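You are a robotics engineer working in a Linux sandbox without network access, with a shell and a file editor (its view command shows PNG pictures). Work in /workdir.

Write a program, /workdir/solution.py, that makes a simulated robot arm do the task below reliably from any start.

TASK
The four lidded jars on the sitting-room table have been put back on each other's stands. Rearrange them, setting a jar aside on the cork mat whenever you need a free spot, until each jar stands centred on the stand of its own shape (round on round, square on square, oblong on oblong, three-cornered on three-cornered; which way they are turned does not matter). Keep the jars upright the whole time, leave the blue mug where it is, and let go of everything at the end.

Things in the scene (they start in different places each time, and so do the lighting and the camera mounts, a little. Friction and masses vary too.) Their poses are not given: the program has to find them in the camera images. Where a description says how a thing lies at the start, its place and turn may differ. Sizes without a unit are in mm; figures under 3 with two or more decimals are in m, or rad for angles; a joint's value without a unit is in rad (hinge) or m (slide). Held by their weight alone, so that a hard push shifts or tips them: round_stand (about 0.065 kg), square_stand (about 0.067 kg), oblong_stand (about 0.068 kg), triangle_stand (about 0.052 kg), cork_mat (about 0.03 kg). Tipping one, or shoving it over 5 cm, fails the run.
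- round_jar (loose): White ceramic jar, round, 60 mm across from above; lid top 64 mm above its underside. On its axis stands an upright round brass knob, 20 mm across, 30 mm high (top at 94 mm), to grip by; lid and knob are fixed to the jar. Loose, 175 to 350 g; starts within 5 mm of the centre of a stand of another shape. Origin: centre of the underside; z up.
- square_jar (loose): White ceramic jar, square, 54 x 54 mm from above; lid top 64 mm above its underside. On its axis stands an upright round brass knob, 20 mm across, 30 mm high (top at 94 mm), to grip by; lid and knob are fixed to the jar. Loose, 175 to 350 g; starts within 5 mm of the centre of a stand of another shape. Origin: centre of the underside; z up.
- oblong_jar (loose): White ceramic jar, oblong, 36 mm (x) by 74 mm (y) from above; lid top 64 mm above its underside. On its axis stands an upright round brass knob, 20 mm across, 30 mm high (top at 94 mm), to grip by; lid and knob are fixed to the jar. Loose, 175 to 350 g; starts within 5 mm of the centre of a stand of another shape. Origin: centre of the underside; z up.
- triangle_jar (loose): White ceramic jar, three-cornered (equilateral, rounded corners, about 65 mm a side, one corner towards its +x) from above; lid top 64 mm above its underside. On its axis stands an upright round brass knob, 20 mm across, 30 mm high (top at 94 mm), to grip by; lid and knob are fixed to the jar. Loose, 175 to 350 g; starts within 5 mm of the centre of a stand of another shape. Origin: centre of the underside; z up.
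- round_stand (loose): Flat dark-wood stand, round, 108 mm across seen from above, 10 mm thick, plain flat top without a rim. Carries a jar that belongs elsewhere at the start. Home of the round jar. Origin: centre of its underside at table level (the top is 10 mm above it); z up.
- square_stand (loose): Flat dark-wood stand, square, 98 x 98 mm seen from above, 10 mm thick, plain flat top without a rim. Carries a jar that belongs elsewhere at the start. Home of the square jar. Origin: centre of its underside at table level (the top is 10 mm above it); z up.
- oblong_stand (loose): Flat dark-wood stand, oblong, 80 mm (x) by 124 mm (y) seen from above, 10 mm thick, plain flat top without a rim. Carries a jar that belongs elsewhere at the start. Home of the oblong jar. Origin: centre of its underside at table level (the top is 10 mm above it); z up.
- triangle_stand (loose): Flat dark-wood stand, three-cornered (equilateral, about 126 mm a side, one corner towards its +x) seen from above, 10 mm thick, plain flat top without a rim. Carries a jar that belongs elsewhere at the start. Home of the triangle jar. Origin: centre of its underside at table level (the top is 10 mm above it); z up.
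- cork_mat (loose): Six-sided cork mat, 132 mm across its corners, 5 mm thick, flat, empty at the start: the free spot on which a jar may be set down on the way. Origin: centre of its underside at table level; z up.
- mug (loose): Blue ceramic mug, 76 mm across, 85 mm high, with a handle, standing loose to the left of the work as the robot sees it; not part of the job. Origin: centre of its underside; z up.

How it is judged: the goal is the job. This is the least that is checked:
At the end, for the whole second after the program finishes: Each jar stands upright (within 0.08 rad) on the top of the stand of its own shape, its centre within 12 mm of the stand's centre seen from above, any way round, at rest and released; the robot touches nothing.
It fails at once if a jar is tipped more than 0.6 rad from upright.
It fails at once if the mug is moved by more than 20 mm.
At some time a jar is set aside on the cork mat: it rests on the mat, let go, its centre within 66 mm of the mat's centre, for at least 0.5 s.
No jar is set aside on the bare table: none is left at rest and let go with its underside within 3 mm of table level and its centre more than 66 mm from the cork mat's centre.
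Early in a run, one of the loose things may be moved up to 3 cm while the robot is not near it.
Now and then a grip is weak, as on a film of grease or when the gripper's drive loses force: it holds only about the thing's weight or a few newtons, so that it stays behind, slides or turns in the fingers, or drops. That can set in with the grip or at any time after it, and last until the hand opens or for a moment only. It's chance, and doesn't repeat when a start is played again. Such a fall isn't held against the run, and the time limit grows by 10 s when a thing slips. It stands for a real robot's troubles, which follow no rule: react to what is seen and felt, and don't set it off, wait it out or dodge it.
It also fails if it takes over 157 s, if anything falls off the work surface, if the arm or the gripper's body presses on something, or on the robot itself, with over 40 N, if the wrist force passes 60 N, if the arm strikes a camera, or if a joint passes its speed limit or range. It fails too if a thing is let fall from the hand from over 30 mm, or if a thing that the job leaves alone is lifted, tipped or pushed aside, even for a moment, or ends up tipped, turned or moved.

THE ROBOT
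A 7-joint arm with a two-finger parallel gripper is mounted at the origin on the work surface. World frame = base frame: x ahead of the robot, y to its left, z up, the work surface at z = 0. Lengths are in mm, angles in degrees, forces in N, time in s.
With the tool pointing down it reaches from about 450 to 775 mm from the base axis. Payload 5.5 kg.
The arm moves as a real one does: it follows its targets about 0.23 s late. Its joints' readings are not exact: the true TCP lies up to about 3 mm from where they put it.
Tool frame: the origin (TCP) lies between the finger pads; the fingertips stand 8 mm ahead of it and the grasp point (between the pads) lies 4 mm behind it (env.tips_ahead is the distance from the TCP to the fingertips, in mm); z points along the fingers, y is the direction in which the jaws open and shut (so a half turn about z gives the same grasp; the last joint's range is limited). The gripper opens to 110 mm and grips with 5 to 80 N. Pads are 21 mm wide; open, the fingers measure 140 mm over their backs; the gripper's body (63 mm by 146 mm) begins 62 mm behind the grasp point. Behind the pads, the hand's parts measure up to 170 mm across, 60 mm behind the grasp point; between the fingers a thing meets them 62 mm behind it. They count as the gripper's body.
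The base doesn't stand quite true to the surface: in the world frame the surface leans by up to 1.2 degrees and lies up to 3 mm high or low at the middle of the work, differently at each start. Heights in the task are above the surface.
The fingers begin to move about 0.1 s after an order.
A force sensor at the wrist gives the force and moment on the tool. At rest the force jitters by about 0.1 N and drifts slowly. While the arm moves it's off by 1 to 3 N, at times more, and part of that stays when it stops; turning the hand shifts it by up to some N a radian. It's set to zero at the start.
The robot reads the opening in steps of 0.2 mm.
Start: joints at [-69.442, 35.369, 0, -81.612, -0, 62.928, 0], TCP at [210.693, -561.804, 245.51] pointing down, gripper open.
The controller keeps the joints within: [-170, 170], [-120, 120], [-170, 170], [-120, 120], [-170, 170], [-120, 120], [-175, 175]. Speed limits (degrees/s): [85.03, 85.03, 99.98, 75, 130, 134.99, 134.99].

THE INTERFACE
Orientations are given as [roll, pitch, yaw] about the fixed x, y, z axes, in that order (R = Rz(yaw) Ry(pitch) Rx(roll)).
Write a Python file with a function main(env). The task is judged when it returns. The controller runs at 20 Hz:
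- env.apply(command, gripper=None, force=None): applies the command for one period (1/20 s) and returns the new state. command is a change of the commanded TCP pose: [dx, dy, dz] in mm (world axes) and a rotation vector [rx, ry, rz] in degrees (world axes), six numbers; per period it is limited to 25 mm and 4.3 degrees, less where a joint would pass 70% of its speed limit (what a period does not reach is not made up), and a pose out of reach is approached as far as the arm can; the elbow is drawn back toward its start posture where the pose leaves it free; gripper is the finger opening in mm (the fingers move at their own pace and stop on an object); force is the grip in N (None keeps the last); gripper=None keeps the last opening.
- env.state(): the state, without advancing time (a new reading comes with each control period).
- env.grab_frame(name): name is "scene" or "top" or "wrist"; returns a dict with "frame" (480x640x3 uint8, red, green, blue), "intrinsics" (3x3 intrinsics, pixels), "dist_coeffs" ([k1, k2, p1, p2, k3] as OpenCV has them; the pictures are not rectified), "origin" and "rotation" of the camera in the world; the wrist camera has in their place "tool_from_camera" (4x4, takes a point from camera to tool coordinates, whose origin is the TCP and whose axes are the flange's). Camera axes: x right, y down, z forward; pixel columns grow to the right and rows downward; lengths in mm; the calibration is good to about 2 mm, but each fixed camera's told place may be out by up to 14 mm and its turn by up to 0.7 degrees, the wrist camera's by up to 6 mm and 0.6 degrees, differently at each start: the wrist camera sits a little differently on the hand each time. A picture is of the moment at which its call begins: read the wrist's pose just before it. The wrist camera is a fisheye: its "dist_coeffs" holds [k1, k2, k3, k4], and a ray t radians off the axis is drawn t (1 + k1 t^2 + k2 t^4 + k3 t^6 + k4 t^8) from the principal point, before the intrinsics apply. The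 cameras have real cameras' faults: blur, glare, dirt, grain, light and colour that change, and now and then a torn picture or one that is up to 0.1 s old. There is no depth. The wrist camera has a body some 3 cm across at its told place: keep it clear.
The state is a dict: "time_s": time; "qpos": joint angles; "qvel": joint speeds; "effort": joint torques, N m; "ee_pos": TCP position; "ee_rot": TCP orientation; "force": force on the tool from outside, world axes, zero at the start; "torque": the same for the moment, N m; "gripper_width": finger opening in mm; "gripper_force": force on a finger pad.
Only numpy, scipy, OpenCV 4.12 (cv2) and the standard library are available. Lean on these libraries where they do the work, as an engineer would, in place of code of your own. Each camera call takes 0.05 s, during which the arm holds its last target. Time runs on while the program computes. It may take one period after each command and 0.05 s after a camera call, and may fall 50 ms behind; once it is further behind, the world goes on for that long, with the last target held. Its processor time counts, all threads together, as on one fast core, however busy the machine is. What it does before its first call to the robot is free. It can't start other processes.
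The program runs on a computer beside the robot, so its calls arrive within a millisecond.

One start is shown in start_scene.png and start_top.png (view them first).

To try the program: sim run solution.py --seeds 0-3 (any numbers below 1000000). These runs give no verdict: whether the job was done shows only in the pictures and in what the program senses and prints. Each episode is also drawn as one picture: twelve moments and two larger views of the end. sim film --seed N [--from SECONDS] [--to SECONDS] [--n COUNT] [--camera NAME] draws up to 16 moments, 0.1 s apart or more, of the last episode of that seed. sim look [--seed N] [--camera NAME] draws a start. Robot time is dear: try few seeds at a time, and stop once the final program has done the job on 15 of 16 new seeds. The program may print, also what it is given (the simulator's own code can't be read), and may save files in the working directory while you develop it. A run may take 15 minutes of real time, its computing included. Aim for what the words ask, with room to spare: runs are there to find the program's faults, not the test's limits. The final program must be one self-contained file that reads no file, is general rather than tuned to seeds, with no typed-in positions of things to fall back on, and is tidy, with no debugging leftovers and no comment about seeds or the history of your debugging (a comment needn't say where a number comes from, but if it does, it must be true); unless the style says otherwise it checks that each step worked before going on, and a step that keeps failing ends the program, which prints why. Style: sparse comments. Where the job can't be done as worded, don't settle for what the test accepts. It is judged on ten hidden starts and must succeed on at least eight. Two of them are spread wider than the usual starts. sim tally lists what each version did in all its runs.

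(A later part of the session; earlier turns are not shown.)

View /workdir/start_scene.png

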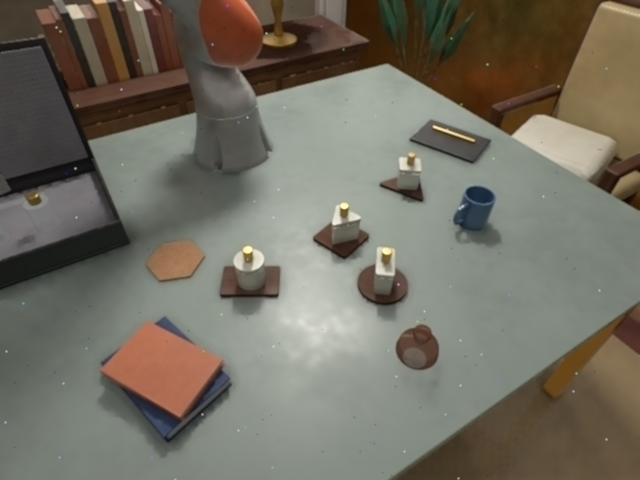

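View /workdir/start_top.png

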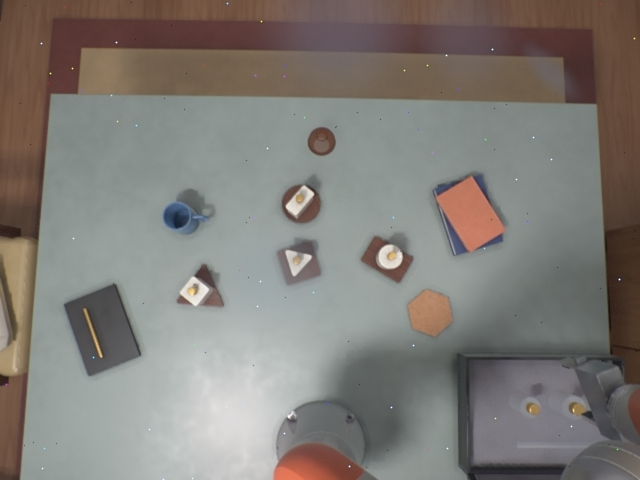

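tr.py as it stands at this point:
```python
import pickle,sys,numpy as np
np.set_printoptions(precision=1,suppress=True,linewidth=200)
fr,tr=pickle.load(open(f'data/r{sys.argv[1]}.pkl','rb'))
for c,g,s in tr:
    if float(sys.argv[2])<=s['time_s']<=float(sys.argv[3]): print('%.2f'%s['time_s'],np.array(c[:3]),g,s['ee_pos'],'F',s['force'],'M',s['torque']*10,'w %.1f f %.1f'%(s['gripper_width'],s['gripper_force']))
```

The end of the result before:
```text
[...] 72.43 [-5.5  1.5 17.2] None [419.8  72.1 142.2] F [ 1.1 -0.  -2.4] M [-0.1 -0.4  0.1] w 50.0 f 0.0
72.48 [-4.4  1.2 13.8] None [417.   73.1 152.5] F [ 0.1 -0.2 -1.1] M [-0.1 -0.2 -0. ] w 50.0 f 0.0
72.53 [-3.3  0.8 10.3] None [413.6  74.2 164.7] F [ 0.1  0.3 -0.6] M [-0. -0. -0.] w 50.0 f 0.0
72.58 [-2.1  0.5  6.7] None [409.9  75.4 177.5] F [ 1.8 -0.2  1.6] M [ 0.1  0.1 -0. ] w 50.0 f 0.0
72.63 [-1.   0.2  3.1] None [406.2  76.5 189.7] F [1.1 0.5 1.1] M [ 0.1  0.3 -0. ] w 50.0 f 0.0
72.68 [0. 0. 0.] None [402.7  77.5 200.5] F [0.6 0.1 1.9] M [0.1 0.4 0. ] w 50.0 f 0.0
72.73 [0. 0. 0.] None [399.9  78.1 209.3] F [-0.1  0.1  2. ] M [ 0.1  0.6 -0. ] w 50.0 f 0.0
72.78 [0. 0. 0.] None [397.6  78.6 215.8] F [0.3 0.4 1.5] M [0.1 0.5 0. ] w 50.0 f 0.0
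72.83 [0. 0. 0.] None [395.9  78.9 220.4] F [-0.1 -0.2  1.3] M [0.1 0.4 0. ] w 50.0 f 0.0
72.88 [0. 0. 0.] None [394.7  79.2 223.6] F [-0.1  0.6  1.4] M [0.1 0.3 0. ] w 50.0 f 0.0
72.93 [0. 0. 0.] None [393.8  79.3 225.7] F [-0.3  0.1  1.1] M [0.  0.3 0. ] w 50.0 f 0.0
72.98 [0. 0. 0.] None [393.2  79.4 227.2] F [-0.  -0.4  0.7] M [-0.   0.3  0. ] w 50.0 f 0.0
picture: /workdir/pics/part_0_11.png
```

View /workdir/pics/part_0_11.png

```bash
cd /workdir; python3 tr.py 18487659 31.5 36.2 | cut -c1-130;  python3 tr.py 18487659 93.5 99 | cut -c1-130
```

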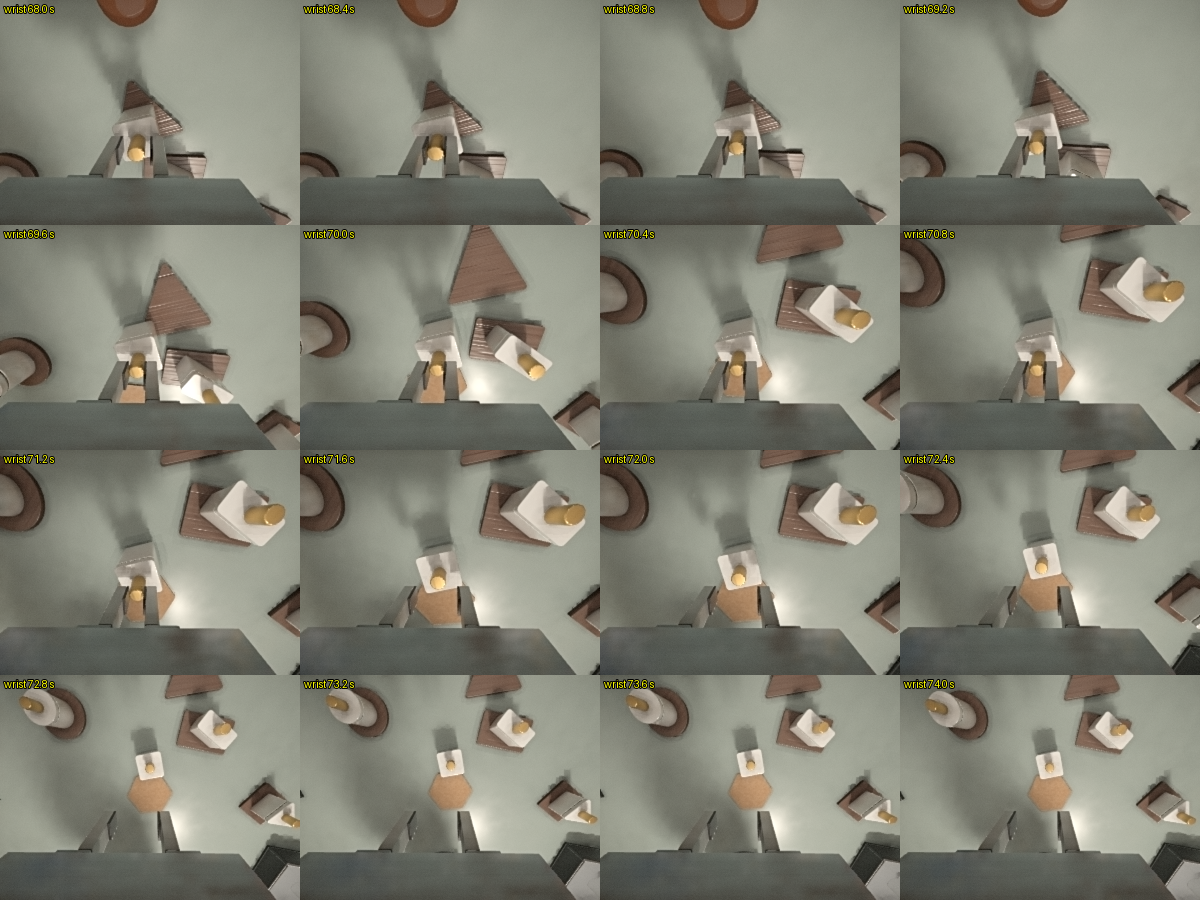

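```text
31.53 [-2.   2.5 -0. ] None [537.  -45.5  99.4] F [ 0.3 -0.  -2.9] M [-0.2 -0.2  0. ] w 19.5 f 24.9
31.58 [-3.   3.7 -0.1] None [536.7 -45.   99.5] F [ 0.6 -0.5 -3.1] M [-0.5 -0.5 -0. ] w 19.5 f 24.9
31.63 [-4.1  4.9 -0.1] None [535.9 -44.1  99.6] F [ 0.7 -0.6 -3. ] M [-0.6 -0.4 -0. ] w 19.5 f 24.9
31.68 [-5.2  6.1 -0.1] None [534.6 -42.4  99.7] F [ 1.  -1.  -3.2] M [-0.8 -0.7 -0.1] w 19.5 f 24.9
31.73 [-5.4  5.9 -0.1] None [532.5 -39.8  99.7] F [ 1.2 -0.3 -2.6] M [-0.8 -0.8 -0.1] w 19.5 f 24.9
31.78 [-5.5  5.8 -0.1] None [529.6 -36.3  99.7] F [ 1.2 -0.8 -2.5] M [-0.6 -0.7 -0. ] w 19.5 f 24.9
31.83 [-5.6  5.7 -0.1] None [526.  -32.   99.7] F [ 0.4 -0.  -2.5] M [-0.4 -0.5  0. ] w 19.5 f 24.9
31.88 [-5.6  5.7 -0.1] None [521.8 -27.2  99.6] F [ 0.3 -0.5 -3.8] M [-0.2 -0.4 -0. ] w 19.5 f 24.9
31.93 [-5.7  5.7 -0.1] None [517.2 -22.1  99.5] F [ 0.3 -0.1 -3.6] M [-0.1 -0.3 -0. ] w 19.5 f 24.9
31.98 [-5.7  5.7 -0.1] None [512.4 -16.7  99.5] F [ 1.3 -0.  -2.5] M [-0.  -0.2  0. ] w 19.5 f 24.9
32.03 [-5.7  5.7 -0.1] None [507.2 -11.3  99.4] F [ 0.3  0.6 -3.7] M [-0.1 -0.2 -0.1] w 19.5 f 24.9
32.08 [-5.7  5.7 -0.1] None [501.9  -5.7  99.3] F [ 0.4  1.  -2.9] M [-0.  -0.1  0.1] w 19.5 f 24.9
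32.13 [-5.7  5.7 -0.1] None [496.5  -0.2  99.2] F [ 0.6  0.3 -2.3] M [ 0. -0. -0.] w 19.5 f 24.9
32.18 [-5.7  5.7 -0.1] None [491.    5.4  99.1] F [ 0.2 -0.4 -2.1] M [ 0.1 -0.1 -0. ] w 19.5 f 24.9
32.23 [-5.7  5.7 -0.1] None [485.4  11.1  99. ] F [-0.7 -0.9 -2.3] M [ 0.  0. -0.] w 19.5 f 24.9
32.28 [-5.7  5.7 -0.1] None [479.8  16.7  98.9] F [ 0.   0.1 -2.7] M [ 0. -0.  0.] w 19.5 f 24.9
32.33 [-5.7  5.6 -0.1] None [474.2  22.4  98.8] F [ 0.6 -0.8 -3.7] M [ 0. -0.  0.] w 19.5 f 24.9
32.38 [-5.7  5.6 -0.1] None [468.6  28.   98.7] F [ 0.4 -0.8 -2.4] M [ 0.1 -0.   0. ] w 19.5 f 24.9
32.43 [-5.7  5.6 -0.1] None [463.   33.7  98.6] F [ 0.6 -0.4 -3.3] M [0.1 0.  0. ] w 19.5 f 24.9
32.48 [-4.9  4.8 -0.1] None [457.3  39.4  98.5] F [-0.2  0.5 -3.2] M [ 0.1  0.  -0. ] w 19.5 f 24.9
32.53 [-3.8  3.6 -0.1] None [451.7  45.   98.4] F [ 0.   0.7 -4.2] M [ 0.2  0.1 -0. ] w 19.5 f 24.9
32.58 [-2.6  2.5 -0. ] None [446.2  50.3  98.3] F [-0.6  0.9 -4.1] M [0.5 0.4 0. ] w 19.5 f 24.9
32.63 [-1.5  1.4 -0. ] None [441.2  55.1  98.2] F [ 0.4  0.4 -3.5] M [0.7 0.6 0.1] w 19.5 f 24.9
32.68 [-0.3  0.3 -0. ] None [436.8  59.3  98.2] F [-0.2  0.4 -4.2] M [0.8 0.7 0.1] w 19.5 f 24.9
32.73 [0. 0. 0.] None [433.2  62.7  98.1] F [-1.2  0.9 -3.6] M [0.8 0.8 0.1] w 19.5 f 24.9
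32.78 [0. 0. 0.] None [430.5  65.2  98.1] F [-0.8  0.8 -3.5] M [0.7 0.7 0.1] w 19.5 f 24.9
32.83 [0. 0. 0.] None [428.5  67.   98. ] F [-0.1  0.4 -3.4] M [0.6 0.6 0. ] w 19.5 f 24.9
32.88 [0. 0. 0.] None [427.2  68.2  98. ] F [-0.1  0.8 -3. ] M [0.5 0.4 0. ] w 19.5 f 24.9
32.93 [0. 0. 0.] None [426.2  69.1  98. ] F [ 0.2  0.6 -3.1] M [0.2 0.3 0. ] w 19.5 f 24.9
32.98 [0. 0. 0.] None [425.6  69.7  98. ] F [ 0.2  0.3 -3.3] M [ 0.2  0.2 -0. ] w 19.5 f 24.9
33.03 [0. 0. 0.] None [425.2  70.1  98. ] F [ 0.   0.1 -3.2] M [0.1 0.2 0. ] w 19.5 f 24.9
33.08 [0. 0. 0.] None [424.9  70.3  98. ] F [ 0.  -0.  -3.3] M [0.1 0.1 0. ] w 19.5 f 24.9
33.13 [0. 0. 0.] None [424.7  70.4  98. ] F [ 0.2  0.1 -3.3] M [0.1 0.  0.1] w 19.5 f 24.9
33.18 [0. 0. 0.] None [424.6  70.6  98. ] F [ 0.3  0.3 -3.3] M [ 0.   0.1 -0. ] w 19.5 f 24.9
33.23 [0. 0. 0.] None [424.5  70.6  98. ] F [ 0.3  0.1 -3.2] M [0.1 0.1 0. ] w 19.5 f 24.9
33.28 [ 0.   0.  -0.5] None [424.4  70.7  98. ] F [ 0.3  0.1 -3.2] M [ 0.1  0.1 -0. ] w 19.5 f 24.9
33.33 [ 0.   0.  -0.5] None [424.4  70.7  98. ] F [ 0.3  0.  -3.1] M [ 0.1  0.  -0. ] w 19.5 f 24.9
33.38 [ 0.   0.  -0.5] None [424.4  70.7  97.8] F [ 0.3  0.1 -3.1] M [0. 0. 0.] w 19.5 f 24.9
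33.43 [ 0.   0.  -0.5] None [424.3  70.7  97.6] F [ 0.4  0.  -3.1] M [-0.1  0.1 -0. ] w 19.5 f 24.9
33.48 [ 0.   0.  -0.5] None [424.3  70.7  97.3] F [ 0.3  0.4 -3.2] M [ 0.1 -0.1 -0. ] w 19.5 f 24.9
33.53 [ 0.   0.  -0.5] None [424.3  70.8  96.9] F [ 0.4  0.  -3. ] M [ 0.1  0.1 -0. ] w 19.5 f 24.9
33.58 [ 0.   0.  -0.5] None [424.3  70.7  96.5] F [ 0.3 -0.1 -3.1] M [-0.  0.  0.] w 19.5 f 24.9
33.63 [ 0.   0.  -0.5] None [424.3  70.7  96.1] F [ 0.4 -0.  -3.2] M [ 0. -0.  0.] w 19.5 f 24.9
33.68 [ 0.   0.  -0.5] None [424.3  70.8  95.6] F [ 0.4  0.2 -3.2] M [0. 0. 0.] w 19.5 f 24.9
33.73 [ 0.   0.  -0.5] None [424.3  70.8  95.1] F [ 0.3  0.3 -3.3] M [ 0.1  0.  -0. ] w 19.5 f 24.9
33.78 [ 0.   0.  -0.5] None [424.4  70.7  94.7] F [ 0.1 -0.  -3.1] M [ 0.1  0.  -0. ] w 19.5 f 24.9
33.83 [ 0.   0.  -0.5] None [424.3  70.8  94.2] F [ 0.2  0.  -3.1] M [0.1 0.1 0. ] w 19.5 f 24.9
33.88 [ 0.   0.  -0.5] None [424.3  70.8  93.7] F [ 0.4 -0.1 -3.2] M [0.  0.  0.1] w 19.5 f 24.9
33.93 [ 0.   0.  -0.5] None [424.3  70.8  93.2] F [ 0.3  0.3 -2.8] M [-0.   0.1  0.1] w 19.5 f 24.9
33.98 [ 0.   0.  -0.5] None [424.3  70.8  92.7] F [ 0.5  0.1 -2.8] M [0.1 0.  0. ] w 19.5 f 24.9
34.03 [ 0.   0.  -0.5] None [424.3  70.8  92.2] F [ 0.2 -0.  -3. ] M [0.  0.1 0. ] w 19.5 f 24.9
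34.08 [ 0.   0.  -0.5] None [424.3  70.8  91.7] F [ 0.3 -0.3 -3.2] M [0. 0. 0.] w 19.5 f 24.9
34.13 [ 0.   0.  -0.5] None [424.3  70.7  91.2] F [ 0.2 -0.3 -3.2] M [ 0.1 -0.   0. ] w 19.5 f 24.9
34.18 [ 0.   0.  -0.5] None [424.3  70.8  90.7] F [ 0.4 -0.  -3.2] M [ 0.1  0.1 -0. ] w 19.5 f 24.9
34.23 [ 0.   0.  -0.5] None [424.3  70.8  90.2] F [ 0.1 -0.2 -2.9] M [-0. -0.  0.] w 19.5 f 24.9
34.28 [ 0.   0.  -0.5] None [424.3  70.8  89.7] F [ 0.2 -0.1 -3.2] M [-0.  0. -0.] w 19.5 f 24.9
34.33 [ 0.   0.  -0.5] None [424.3  70.8  89.2] F [ 0.2  0.2 -2.7] M [-0.1  0.1  0. ] w 19.5 f 24.9
34.38 [ 0.   0.  -0.5] None [424.3  70.8  88.7] F [ 0.1  0.1 -3.1] M [ 0. -0.  0.] w 19.5 f 24.9
34.43 [ 0.   0.  -0.5] None [424.3  70.8  88.2] F [ 0.   0.3 -2.9] M [-0.  0.  0.] w 19.5 f 24.9
34.48 [ 0.   0.  -0.5] None [424.3  70.8  87.7] F [ 0.1  0.2 -2.9] M [ 0.1  0.  -0. ] w 19.5 f 24.9
34.53 [ 0.   0.  -0.5] None [424.3  70.8  87.2] F [ 0.2  0.2 -2.9] M [ 0.  0. -0.] w 19.5 f 24.9
34.58 [ 0.   0.  -0.5] None [424.3  70.8  86.7] F [ 0.2  0.2 -3.1] M [ 0.1  0.  -0. ] w 19.5 f 24.9
34.63 [ 0.   0.  -0.5] None [424.3  70.8  86.2] F [ 0.1  0.1 -3.2] M [0.1 0.1 0. ] w 19.5 f 24.9
34.68 [ 0.   0.  -0.5] None [424.3  70.8  85.7] F [ 0.3  0.4 -3.2] M [ 0.   0.1 -0. ] w 19.5 f 24.9
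34.73 [ 0.   0.  -0.5] None [424.3  70.8  85.2] F [ 0.3  0.5 -3.5] M [-0.  0. -0.] w 19.5 f 24.9
34.78 [ 0.   0.  -0.5] None [424.3  70.8  84.7] F [ 0.5  0.3 -3.4] M [ 0. -0. -0.] w 19.5 f 24.9
34.83 [ 0.   0.  -0.5] None [424.3  70.8  84.2] F [ 0.4  0.2 -3. ] M [-0.  0. -0.] w 19.5 f 24.9
34.88 [ 0.   0.  -0.5] None [424.3  70.8  83.7] F [ 0.6  0.1 -3. ] M [ 0.   0.  -0.1] w 19.5 f 24.9
34.93 [ 0.   0.  -0.5] None [424.3  70.8  83.2] F [ 0.6  0.  -2.9] M [ 0.1 -0.   0. ] w 19.5 f 24.9
34.98 [ 0.   0.  -0.5] None [424.3  70.8  82.7] F [ 0.7  0.2 -3. ] M [ 0.1 -0.  -0.1] w 19.5 f 24.9
35.03 [ 0.   0.  -0.5] None [424.3  70.8  82.2] F [ 0.4  0.2 -3.1] M [0. 0. 0.] w 19.5 f 24.9
35.08 [ 0.   0.  -0.5] None [424.3  70.7  81.7] F [ 0.3  0.4 -2.9] M [ 0.   0.  -0.1] w 19.5 f 24.9
35.13 [ 0.   0.  -0.5] None [424.3  70.8  81.2] F [ 0.4  0.4 -3.1] M [-0.  0.  0.] w 19.5 f 24.9
35.18 [ 0.   0.  -0.5] None [424.3  70.8  80.7] F [ 0.3  0.5 -3.1] M [-0.1 -0.   0. ] w 19.5 f 24.9
35.23 [ 0.   0.  -0.5] None [424.4  70.7  80.3] F [ 0.3 -3.7 17.1] M [-7.8  0.4  0. ] w 19.5 f 25.0
35.28 [ 0.1 -0.1  2.3] None [424.7  70.6  80. ] F [-2.4 -7.3 34.1] M [-15.3   6.5  -0.2] w 19.5 f 25.1
35.33 [0. 0. 0.] 50.0 [424.7  70.5  79.9] F [-4.6 -7.2 41.1] M [-15.5  10.1  -0.3] w 19.5 f 25.1
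35.38 [0. 0. 0.] None [424.7  70.5  80. ] F [-3.9 -6.3 31.2] M [-13.8   8.3  -0.3] w 19.5 f 25.1
35.43 [0. 0. 0.] None [424.6  70.6  79.9] F [-0.5  0.4 -0.3] M [ 0.1  0.5 -0. ] w 28.7 f 0.0
35.48 [0. 0. 0.] None [424.5  70.7  79.9] F [0.3 0.1 0.2] M [-0.   0.1 -0.1] w 41.9 f 0.0
35.53 [0. 0. 0.] None [424.5  70.7  80. ] F [0.4 0.1 0.1] M [0.  0.1 0. ] w 47.3 f 0.0
35.58 [0. 0. 0.] None [424.5  70.7  80.1] F [0.3 0.3 0.1] M [0.  0.1 0. ] w 49.1 f 0.0
35.63 [0. 0. 0.] None [424.4  70.7  80.2] F [0.2 0.3 0.2] M [ 0.   0.1 -0. ] w 49.7 f 0.0
35.68 [0. 0. 0.] None [424.5  70.7  80.2] F [0.4 0.3 0.2] M [-0.1  0.1 -0. ] w 50.0 f 0.0
35.73 [0. 0. 0.] None [424.5  70.7  80.2] F [0.3 0.3 0.2] M [ 0.   0.1 -0. ] w 50.0 f 0.0
35.78 [0.  0.  3.9] None [424.5  70.7  80.3] F [ 0.3  0.3 -0. ] M [ 0.   0.1 -0. ] w 50.0 f 0.0
35.83 [0.  0.  7.8] None [424.4  70.7  80.5] F [ 0.4  0.2 -0.4] M [ 0.1  0.  -0. ] w 50.0 f 0.0
35.88 [0.  0.  9.3] None [424.3  70.7  81.8] F [ 0.3  0.3 -1.2] M [ 0.1  0.1 -0. ] w 50.0 f 0.0
35.93 [0.  0.  9.3] None [424.3  70.7  84.6] F [ 0.   0.2 -1.4] M [0.  0.1 0. ] w 50.0 f 0.0
35.98 [0.  0.  9.3] None [424.4  70.7  89.1] F [ 0.6 -0.  -1.6] M [ 0.   0.1 -0. ] w 50.0 f 0.0
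36.03 [0.  0.  5.5] None [424.5  70.7  95.1] F [ 0.4 -0.6 -0.8] M [0.1 0.1 0. ] w 50.0 f 0.0
36.08 [0.  0.  1.5] None [424.6  70.7 101.8] F [ 0.3 -0.9  0.6] M [ 0.1  0.1 -0. ] w 50.0 f 0.0
36.13 [0. 0. 0.] None [424.8  70.7 108.3] F [ 0.6 -0.2  0.3] M [ 0.1  0.1 -0. ] w 50.0 f 0.0
36.18 [0. 0. 0.] None [424.8  70.7 113.7] F [-0.4 -0.   1.4] M [-0.   0.1 -0. ] w 50.0 f 0.0
93.53 [0. 0. 0.] None [440.1  73.   80.2] F [ 0.2 -0.1  1.3] M [0.4 0.1 0. ] w 19.5 f 24.9
93.58 [0. 0. 0.] None [440.1  73.   80.2] F [ 0.2 -0.1  1.8] M [0.3 0.2 0. ] w 19.5 f 24.9
93.63 [0.  0.  0.9] None [440.1  73.   80.2] F [ 0.1 -0.3  1.8] M [0.2 0.3 0. ] w 19.5 f 24.9
93.68 [0.  0.  1.8] None [440.1  73.   80.2] F [ 0.1  0.5 -1.3] M [1.5 0.3 0. ] w 19.5 f 24.9
93.73 [0.  0.  2.7] None [440.   73.   80.5] F [ 0.1  0.4 -3. ] M [ 0.   0.1 -0. ] w 19.5 f 24.9
93.78 [0.  0.  3.6] None [440.   73.   81.1] F [-0.   0.1 -3.2] M [ 0. -0. -0.] w 19.5 f 24.9
93.83 [0.  0.  3.6] None [440.   72.9  82.4] F [ 0.4  0.6 -3.6] M [-0.   0.1 -0.1] w 19.5 f 24.9
93.88 [0.  0.  2.7] None [440.   72.9  84.2] F [ 0.1  0.6 -2.9] M [0. 0. 0.] w 19.5 f 24.9
93.93 [0.  0.  1.8] None [440.   73.   86.5] F [ 0.1 -0.1 -2.5] M [ 0.1  0.  -0.1] w 19.5 f 24.9
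93.98 [0.  0.  0.9] None [440.   72.9  88.9] F [ 0.1 -0.1 -2.1] M [ 0.1  0.  -0. ] w 19.5 f 24.9
94.03 [0. 0. 0.] None [440.1  73.   91.3] F [-0.3  0.2 -2.3] M [0. 0. 0.] w 19.5 f 24.9
94.08 [0. 0. 0.] None [440.1  73.   93.2] F [ 0.2  0.4 -1.7] M [0. 0. 0.] w 19.5 f 24.9
94.13 [0. 0. 0.] None [440.1  73.   94.8] F [ 0.4  0.3 -2.3] M [ 0.  0. -0.] w 19.5 f 24.9
94.18 [0. 0. 0.] None [440.1  73.   95.8] F [ 0.1  0.3 -2.7] M [-0. -0. -0.] w 19.5 f 24.9
94.23 [0. 0. 0.] None [440.1  73.   96.6] F [ 0.2  0.2 -2.4] M [0. 0. 0.] w 19.5 f 24.9
94.28 [0. 0. 0.] None [440.1  73.   97.1] F [ 0.4  0.  -2.8] M [ 0.  0. -0.] w 19.5 f 24.9
94.33 [-0.7 -1.4  0. ] None [440.1  73.   97.4] F [ 0.2  0.2 -2.9] M [ 0.1 -0.  -0. ] w 19.5 f 24.9
94.38 [-1.2 -3.   0. ] None [440.   72.8  97.7] F [ 0.5  0.3 -2.8] M [ 0.3 -0.1 -0. ] w 19.5 f 24.9
94.43 [-1.5 -4.5  0. ] None [439.8  72.4  97.8] F [ 0.1  0.8 -2.8] M [ 0.7 -0.3  0. ] w 19.5 f 24.9
94.48 [-1.8 -6.1  0. ] None [439.3  71.3  97.9] F [ 0.5  1.  -2.6] M [ 0.8 -0.3  0.1] w 19.5 f 24.9
94.53 [-1.8 -7.7  0. ] None [438.6  69.2  98. ] F [ 0.8  1.5 -2.5] M [ 1.  -0.3  0.1] w 19.5 f 24.9
94.58 [-1.1 -7.9  0.1] None [437.6  66.   98.1] F [ 0.9  1.5 -2.4] M [ 1.1 -0.2  0. ] w 19.5 f 24.9
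94.63 [-0.6 -7.9  0.1] None [436.4  61.7  98.1] F [ 0.4  0.7 -2.6] M [ 0.9  0.  -0. ] w 19.5 f 24.9
94.68 [-0.3 -8.   0.1] None [435.2  56.3  98.2] F [-0.2  1.5 -2.8] M [0.7 0.1 0. ] w 19.5 f 24.9
94.73 [ 0.  -8.   0.1] None [434.2  50.1  98.2] F [-0.9  0.8 -2.4] M [0.5 0.2 0. ] w 19.5 f 24.9
94.78 [-0.  -8.   0.1] None [433.4  43.4  98.3] F [-1.2  1.4 -3.2] M [0.4 0.2 0. ] w 19.5 f 24.9
94.83 [-0.3 -8.   0.1] None [432.7  36.2  98.3] F [-0.9  0.6 -2.2] M [0.3 0.2 0. ] w 19.5 f 24.9
94.88 [-0.5 -8.   0.1] None [432.3  28.8  98.4] F [-1.   0.3 -2. ] M [ 0.2  0.1 -0.1] w 19.5 f 24.9
94.93 [-0.8 -7.9  0.1] None [431.9  21.2  98.5] F [-0.1  0.7 -1.3] M [0.1 0.  0. ] w 19.5 f 24.9
94.98 [-1.1 -7.9  0.1] None [431.6  13.5  98.5] F [-0.2 -0.4 -1.8] M [ 0.1 -0.1 -0. ] w 19.5 f 24.9
95.03 [-1.3 -7.9  0.1] None [431.1   5.7  98.6] F [ 0.4  0.1 -2.8] M [ 0.1 -0.1  0. ] w 19.5 f 24.9
95.08 [-1.1 -7.9  0.1] None [430.4  -2.2  98.6] F [ 0.1 -0.2 -2.9] M [ 0.1 -0.2 -0. ] w 19.5 f 24.9
95.13 [-0.9 -7.9  0.1] None [429.6 -10.   98.7] F [-0.6  0.4 -2.5] M [-0.  -0.1  0. ] w 19.5 f 24.9
95.18 [-0.6 -8.   0.1] None [428.7 -17.9  98.7] F [ 0.1  0.2 -2.2] M [-0.  0.  0.] w 19.5 f 24.9
95.23 [-0.4 -8.   0.1] None [427.7 -25.8  98.8] F [ 0.2  0.1 -3.3] M [ 0.   0.1 -0. ] w 19.5 f 24.9
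95.28 [-0.4 -8.   0.1] None [426.9 -33.7  98.8] F [ 0.7  0.8 -3.2] M [ 0.   0.1 -0. ] w 19.5 f 24.9
95.33 [-0.8 -7.9  0.1] None [426.2 -41.6  98.9] F [ 0.1  1.4 -2.5] M [0.  0.1 0. ] w 19.5 f 24.9
95.38 [-1.2 -7.8  0.1] None [425.5 -49.5  99. ] F [ 1.   0.9 -3.5] M [ 0. -0. -0.] w 19.5 f 24.9
95.43 [-1.7 -7.8  0. ] None [424.8 -57.4  99. ] F [ 0.5 -0.1 -1.8] M [ 0.  -0.2 -0.1] w 19.5 f 24.9
95.48 [-2.2 -7.7  0. ] None [424.  -65.4  99. ] F [ 0.5 -0.7 -2.1] M [-0.  -0.2 -0. ] w 19.5 f 24.9
95.53 [-2.5 -7.6  0. ] None [422.9 -73.2  99.1] F [ 0.3 -0.4 -2. ] M [-0.1 -0.3  0. ] w 19.5 f 24.9
95.58 [-2.6 -7.5  0. ] None [421.6 -81.   99.2] F [ 1.1  0.  -2.4] M [-0.  -0.3 -0.1] w 19.5 f 24.9
95.63 [-2.8 -7.5  0. ] None [419.8 -88.8  99.2] F [ 0.4 -0.7 -2.1] M [-0.  -0.3 -0. ] w 19.5 f 24.9
95.68 [-2.8 -7.5  0. ] None [417.9 -96.5  99.2] F [ 0.6  0.2 -2.8] M [-0.  -0.2  0. ] w 19.5 f 24.9
95.73 [-2.8 -7.5  0. ] None [ 415.7 -104.2   99.3] F [ 0.6  0.3 -2.9] M [-0.  -0.1 -0. ] w 19.5 f 24.9
95.78 [-2.8 -7.5  0. ] None [ 413.3 -111.8   99.3] F [-0.1 -0.6 -4.1] M [ 0.  -0.1  0. ] w 19.5 f 24.9
95.83 [-2.7 -7.5  0. ] None [ 410.7 -119.4   99.4] F [ 0.4 -0.6 -3.5] M [ 0.  -0.1  0. ] w 19.5 f 24.9
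95.88 [-2.5 -7.6  0. ] None [ 408.1 -126.9   99.4] F [-0.8  0.4 -2.3] M [ 0.  -0.1 -0. ] w 19.5 f 24.9
95.93 [-2.3 -7.6  0. ] None [ 405.5 -134.5   99.5] F [ 0.5 -0.3 -3. ] M [ 0. -0. -0.] w 19.5 f 24.9
95.98 [-1.9 -7.7  0. ] None [ 402.9 -142.    99.5] F [ 0.3 -0.6 -3.3] M [0.1 0.1 0.1] w 19.5 f 24.9
96.03 [-1.3 -7.8  0.1] None [ 400.4 -149.6   99.5] F [ 0.7 -0.3 -3.2] M [ 0.   0.1 -0. ] w 19.5 f 24.9
96.08 [-0.9 -7.9  0.1] None [ 398.  -157.2   99.5] F [ 0.2 -0.3 -3. ] M [0.  0.2 0. ] w 19.5 f 24.9
96.13 [-0.5 -8.   0.1] None [ 396.  -164.8   99.6] F [ 0.6  0.5 -3.1] M [ 0.   0.3 -0. ] w 19.5 f 24.9
96.18 [-0.1 -8.   0.1] None [ 394.2 -172.5   99.7] F [ 0.4  0.3 -3.5] M [ 0.1  0.3 -0. ] w 19.5 f 24.9
96.23 [ 0.  -8.   0.1] None [ 392.8 -180.3   99.7] F [-0.4  0.  -2.5] M [0.1 0.3 0. ] w 19.5 f 24.9
96.28 [ 0.  -8.   0.1] None [ 391.8 -188.1   99.7] F [-0.   0.4 -2.1] M [ 0.   0.3 -0. ] w 19.5 f 24.9
96.33 [ 0.  -8.   0.1] None [ 391.1 -195.9   99.8] F [-0.1 -0.1 -2.6] M [-0.   0.1 -0. ] w 19.5 f 24.9
96.38 [ 0.  -8.   0.1] None [ 390.6 -203.8   99.9] F [ 1.3  0.  -3.2] M [ 0.1  0.1 -0. ] w 19.5 f 24.9
96.43 [ 0.1 -8.   0.1] None [ 390.2 -211.8   99.9] F [ 0.5  0.5 -3.5] M [0. 0. 0.] w 19.5 f 24.9
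96.48 [ 0.1 -8.   0.1] None [ 390.  -219.7  100. ] F [-1.  -0.3 -3.2] M [ 0.   0.1 -0.1] w 19.5 f 24.9
96.53 [ 0.3 -8.   0.1] None [ 389.9 -227.7  100.1] F [-0.4 -0.6 -2.6] M [-0.  -0.  -0.1] w 19.5 f 24.9
96.58 [ 0.3 -6.5  0.1] None [ 389.8 -235.6  100.1] F [ 1.   0.1 -2.9] M [-0.  0. -0.] w 19.5 f 24.9
96.63 [ 0.3 -4.9  0. ] None [ 389.8 -243.5  100.2] F [-0.6 -0.1 -2.8] M [-0.2  0.  -0. ] w 19.5 f 24.9
96.68 [ 0.3 -3.3  0. ] None [ 389.9 -251.1  100.2] F [ 0.  -0.7 -2.2] M [-0.6  0.  -0.1] w 19.5 f 24.9
96.73 [ 0.2 -1.8  0. ] None [ 390.  -257.9  100.3] F [ 0.1 -1.4 -2.5] M [-0.9 -0.  -0. ] w 19.5 f 24.9
96.78 [ 0.  -0.2  0. ] None [ 390.2 -263.8  100.3] F [ 0.1 -1.3 -3.2] M [-1.  -0.1 -0. ] w 19.5 f 24.9
96.83 [0. 0. 0.] None [ 390.2 -268.6  100.4] F [-0.  -1.4 -3.5] M [-1.1 -0.1 -0. ] w 19.5 f 24.9
96.88 [0. 0. 0.] None [ 390.3 -272.1  100.4] F [-0.1 -1.  -3.3] M [-0.9 -0.1 -0. ] w 19.5 f 24.9
96.93 [0. 0. 0.] None [ 390.3 -274.6  100.4] F [-0.2 -0.7 -2.8] M [-0.6 -0.1 -0. ] w 19.5 f 24.9
96.98 [0. 0. 0.] None [ 390.4 -276.4  100.4] F [-0.2 -0.4 -2.4] M [-0.5 -0.   0. ] w 19.5 f 24.9
97.03 [0. 0. 0.] None [ 390.4 -277.6  100.4] F [-0.  -0.7 -2.4] M [-0.4 -0.  -0. ] w 19.5 f 24.9
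97.08 [0. 0. 0.] None [ 390.4 -278.4  100.5] F [-0.1 -0.4 -2.3] M [-0.2 -0.1  0. ] w 19.5 f 24.9
97.13 [0. 0. 0.] None [ 390.4 -278.9  100.5] F [-0.  -0.6 -2.7] M [-0.2 -0.   0. ] w 19.5 f 24.9
97.18 [0. 0. 0.] None [ 390.4 -279.2  100.5] F [ 0.1 -0.1 -2.8] M [-0.1 -0.1 -0. ] w 19.5 f 24.9
97.23 [0. 0. 0.] None [ 390.5 -279.5  100.5] F [ 0.1 -0.4 -2.7] M [-0.  -0.   0.1] w 19.5 f 24.9
97.28 [0. 0. 0.] None [ 390.4 -279.6  100.5] F [-0.1 -0.3 -2.7] M [-0.  -0.1  0. ] w 19.5 f 24.9
97.33 [0. 0. 0.] None [ 390.4 -279.8  100.5] F [-0.1 -0.2 -2.7] M [-0.  -0.1 -0. ] w 19.5 f 24.9
97.38 [ 0.   0.  -0.5] None [ 390.5 -279.8  100.5] F [-0.1 -0.3 -2.6] M [ 0. -0. -0.] w 19.5 f 24.9
97.43 [ 0.   0.  -0.5] None [ 390.5 -279.9  100.5] F [-0.1 -0.3 -2.6] M [-0.1 -0.1  0. ] w 19.5 f 24.9
97.48 [ 0.   0.  -0.5] None [ 390.5 -279.9  100.3] F [-0.1 -0.2 -2.7] M [ 0. -0.  0.] w 19.5 f 24.9
97.53 [ 0.   0.  -0.5] None [ 390.5 -279.9  100.1] F [-0.2 -0.3 -2.7] M [ 0.  -0.1  0. ] w 19.5 f 24.9
97.58 [ 0.   0.  -0.5] None [ 390.4 -279.9   99.8] F [-0.1 -0.3 -2.6] M [-0.  -0.1  0.1] w 19.5 f 24.9
97.63 [ 0.   0.  -0.5] None [ 390.4 -279.9   99.4] F [-0.2 -0.5 -2.9] M [ 0. -0.  0.] w 19.5 f 24.9
97.68 [ 0.   0.  -0.5] None [ 390.5 -279.9   99. ] F [-0.2 -0.5 -2.9] M [ 0.1 -0.1  0. ] w 19.5 f 24.9
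97.73 [ 0.   0.  -0.5] None [ 390.5 -279.9   98.6] F [-0.3 -0.2 -2.9] M [ 0.1 -0.1  0.1] w 19.5 f 24.9
97.78 [ 0.   0.  -0.5] None [ 390.4 -279.9   98.1] F [-0.2 -0.3 -2.4] M [-0.  -0.1  0. ] w 19.5 f 24.9
97.83 [ 0.   0.  -0.5] None [ 390.5 -279.9   97.7] F [ 0.2 -0.4 -2.7] M [-0.  -0.1  0.1] w 19.5 f 24.9
97.88 [ 0.   0.  -0.5] None [ 390.4 -279.9   97.2] F [-0.3 -0.3 -2.7] M [ 0.1 -0.1  0. ] w 19.5 f 24.9
97.93 [ 0.   0.  -0.5] None [ 390.5 -279.9   96.7] F [-0.1 -0.4 -2.4] M [ 0.  -0.   0.1] w 19.5 f 24.9
97.98 [ 0.   0.  -0.5] None [ 390.5 -279.9   96.2] F [-0.  -0.1 -2.8] M [-0.1 -0.1 -0. ] w 19.5 f 24.9
98.03 [ 0.   0.  -0.5] None [ 390.5 -279.9   95.7] F [-0.1 -0.  -2.7] M [ 0.  -0.   0.1] w 19.5 f 24.9
98.08 [ 0.   0.  -0.5] None [ 390.5 -279.9   95.2] F [-0.1 -0.1 -2.7] M [-0. -0.  0.] w 19.5 f 24.9
98.13 [ 0.   0.  -0.5] None [ 390.4 -280.    94.7] F [-0.  -0.2 -2.5] M [ 0.  0. -0.] w 19.5 f 24.9
98.18 [ 0.   0.  -0.5] None [ 390.4 -279.9   94.2] F [-0.1 -0.3 -2.5] M [-0.  -0.1  0. ] w 19.5 f 24.9
98.23 [ 0.   0.  -0.5] None [ 390.5 -279.9   93.7] F [-0.   0.  -2.7] M [ 0.  -0.1 -0. ] w 19.5 f 24.9
98.28 [ 0.   0.  -0.5] None [ 390.4 -279.9   93.2] F [ 0.2 -0.2 -2.5] M [-0.  0.  0.] w 19.5 f 24.9
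98.33 [ 0.   0.  -0.5] None [ 390.4 -279.9   92.7] F [ 0.3 -0.1 -2.8] M [ 0.  -0.1  0. ] w 19.5 f 24.9
98.38 [ 0.   0.  -0.5] None [ 390.4 -280.    92.2] F [-1.9 -0.7  6.7] M [-0.3  2.9  0.2] w 19.5 f 25.0
98.43 [-0.1 -0.   2.2] None [ 390.5 -280.2   91.9] F [-3.2 -2.5 16.1] M [-2.8  5.8  0.1] w 19.5 f 25.0
98.48 [0. 0. 0.] 50.0 [ 390.6 -280.3   91.8] F [-3.5 -2.5 17.4] M [-3.2  6.   0.2] w 19.5 f 25.0
98.53 [0. 0. 0.] None [ 390.6 -280.3   91.8] F [-2.5 -1.8 13.2] M [-1.9  4.2  0.1] w 19.5 f 25.0
98.58 [0. 0. 0.] None [ 390.5 -280.1   91.8] F [-0.3 -0.   0.2] M [ 0.2  0.2 -0. ] w 28.4 f 0.0
98.63 [0. 0. 0.] None [ 390.5 -280.    91.8] F [-0.  -0.1  0.2] M [0.1 0.1 0. ] w 41.9 f 0.0
98.68 [0. 0. 0.] None [ 390.4 -280.    91.9] F [ 0.  -0.1  0.1] M [0. 0. 0.] w 47.3 f 0.0
98.73 [0. 0. 0.] None [ 390.4 -280.    92. ] F [-0.1 -0.1  0.4] M [0.  0.1 0.1] w 49.1 f 0.0
98.78 [0. 0. 0.] None [ 390.5 -280.    92.1] F [-0.1 -0.3  0.4] M [0.  0.1 0. ] w 49.7 f 0.0
98.83 [0. 0. 0.] None [ 390.4 -280.    92.2] F [-0.1 -0.2  0.2] M [0. 0. 0.] w 50.0 f 0.0
98.88 [0. 0. 0.] None [ 390.4 -280.    92.2] F [-0.  -0.1  0.2] M [0.1 0.  0. ] w 50.0 f 0.0
98.93 [0. 0. 4.] None [ 390.5 -280.    92.2] F [-0.1 -0.2  0.1] M [-0.  -0.   0.1] w 50.0 f 0.0
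98.98 [0.  0.  7.5] None [ 390.4 -280.    92.5] F [-0.  -0.3 -0.8] M [ 0.1 -0.   0. ] w 50.0 f 0.0
```

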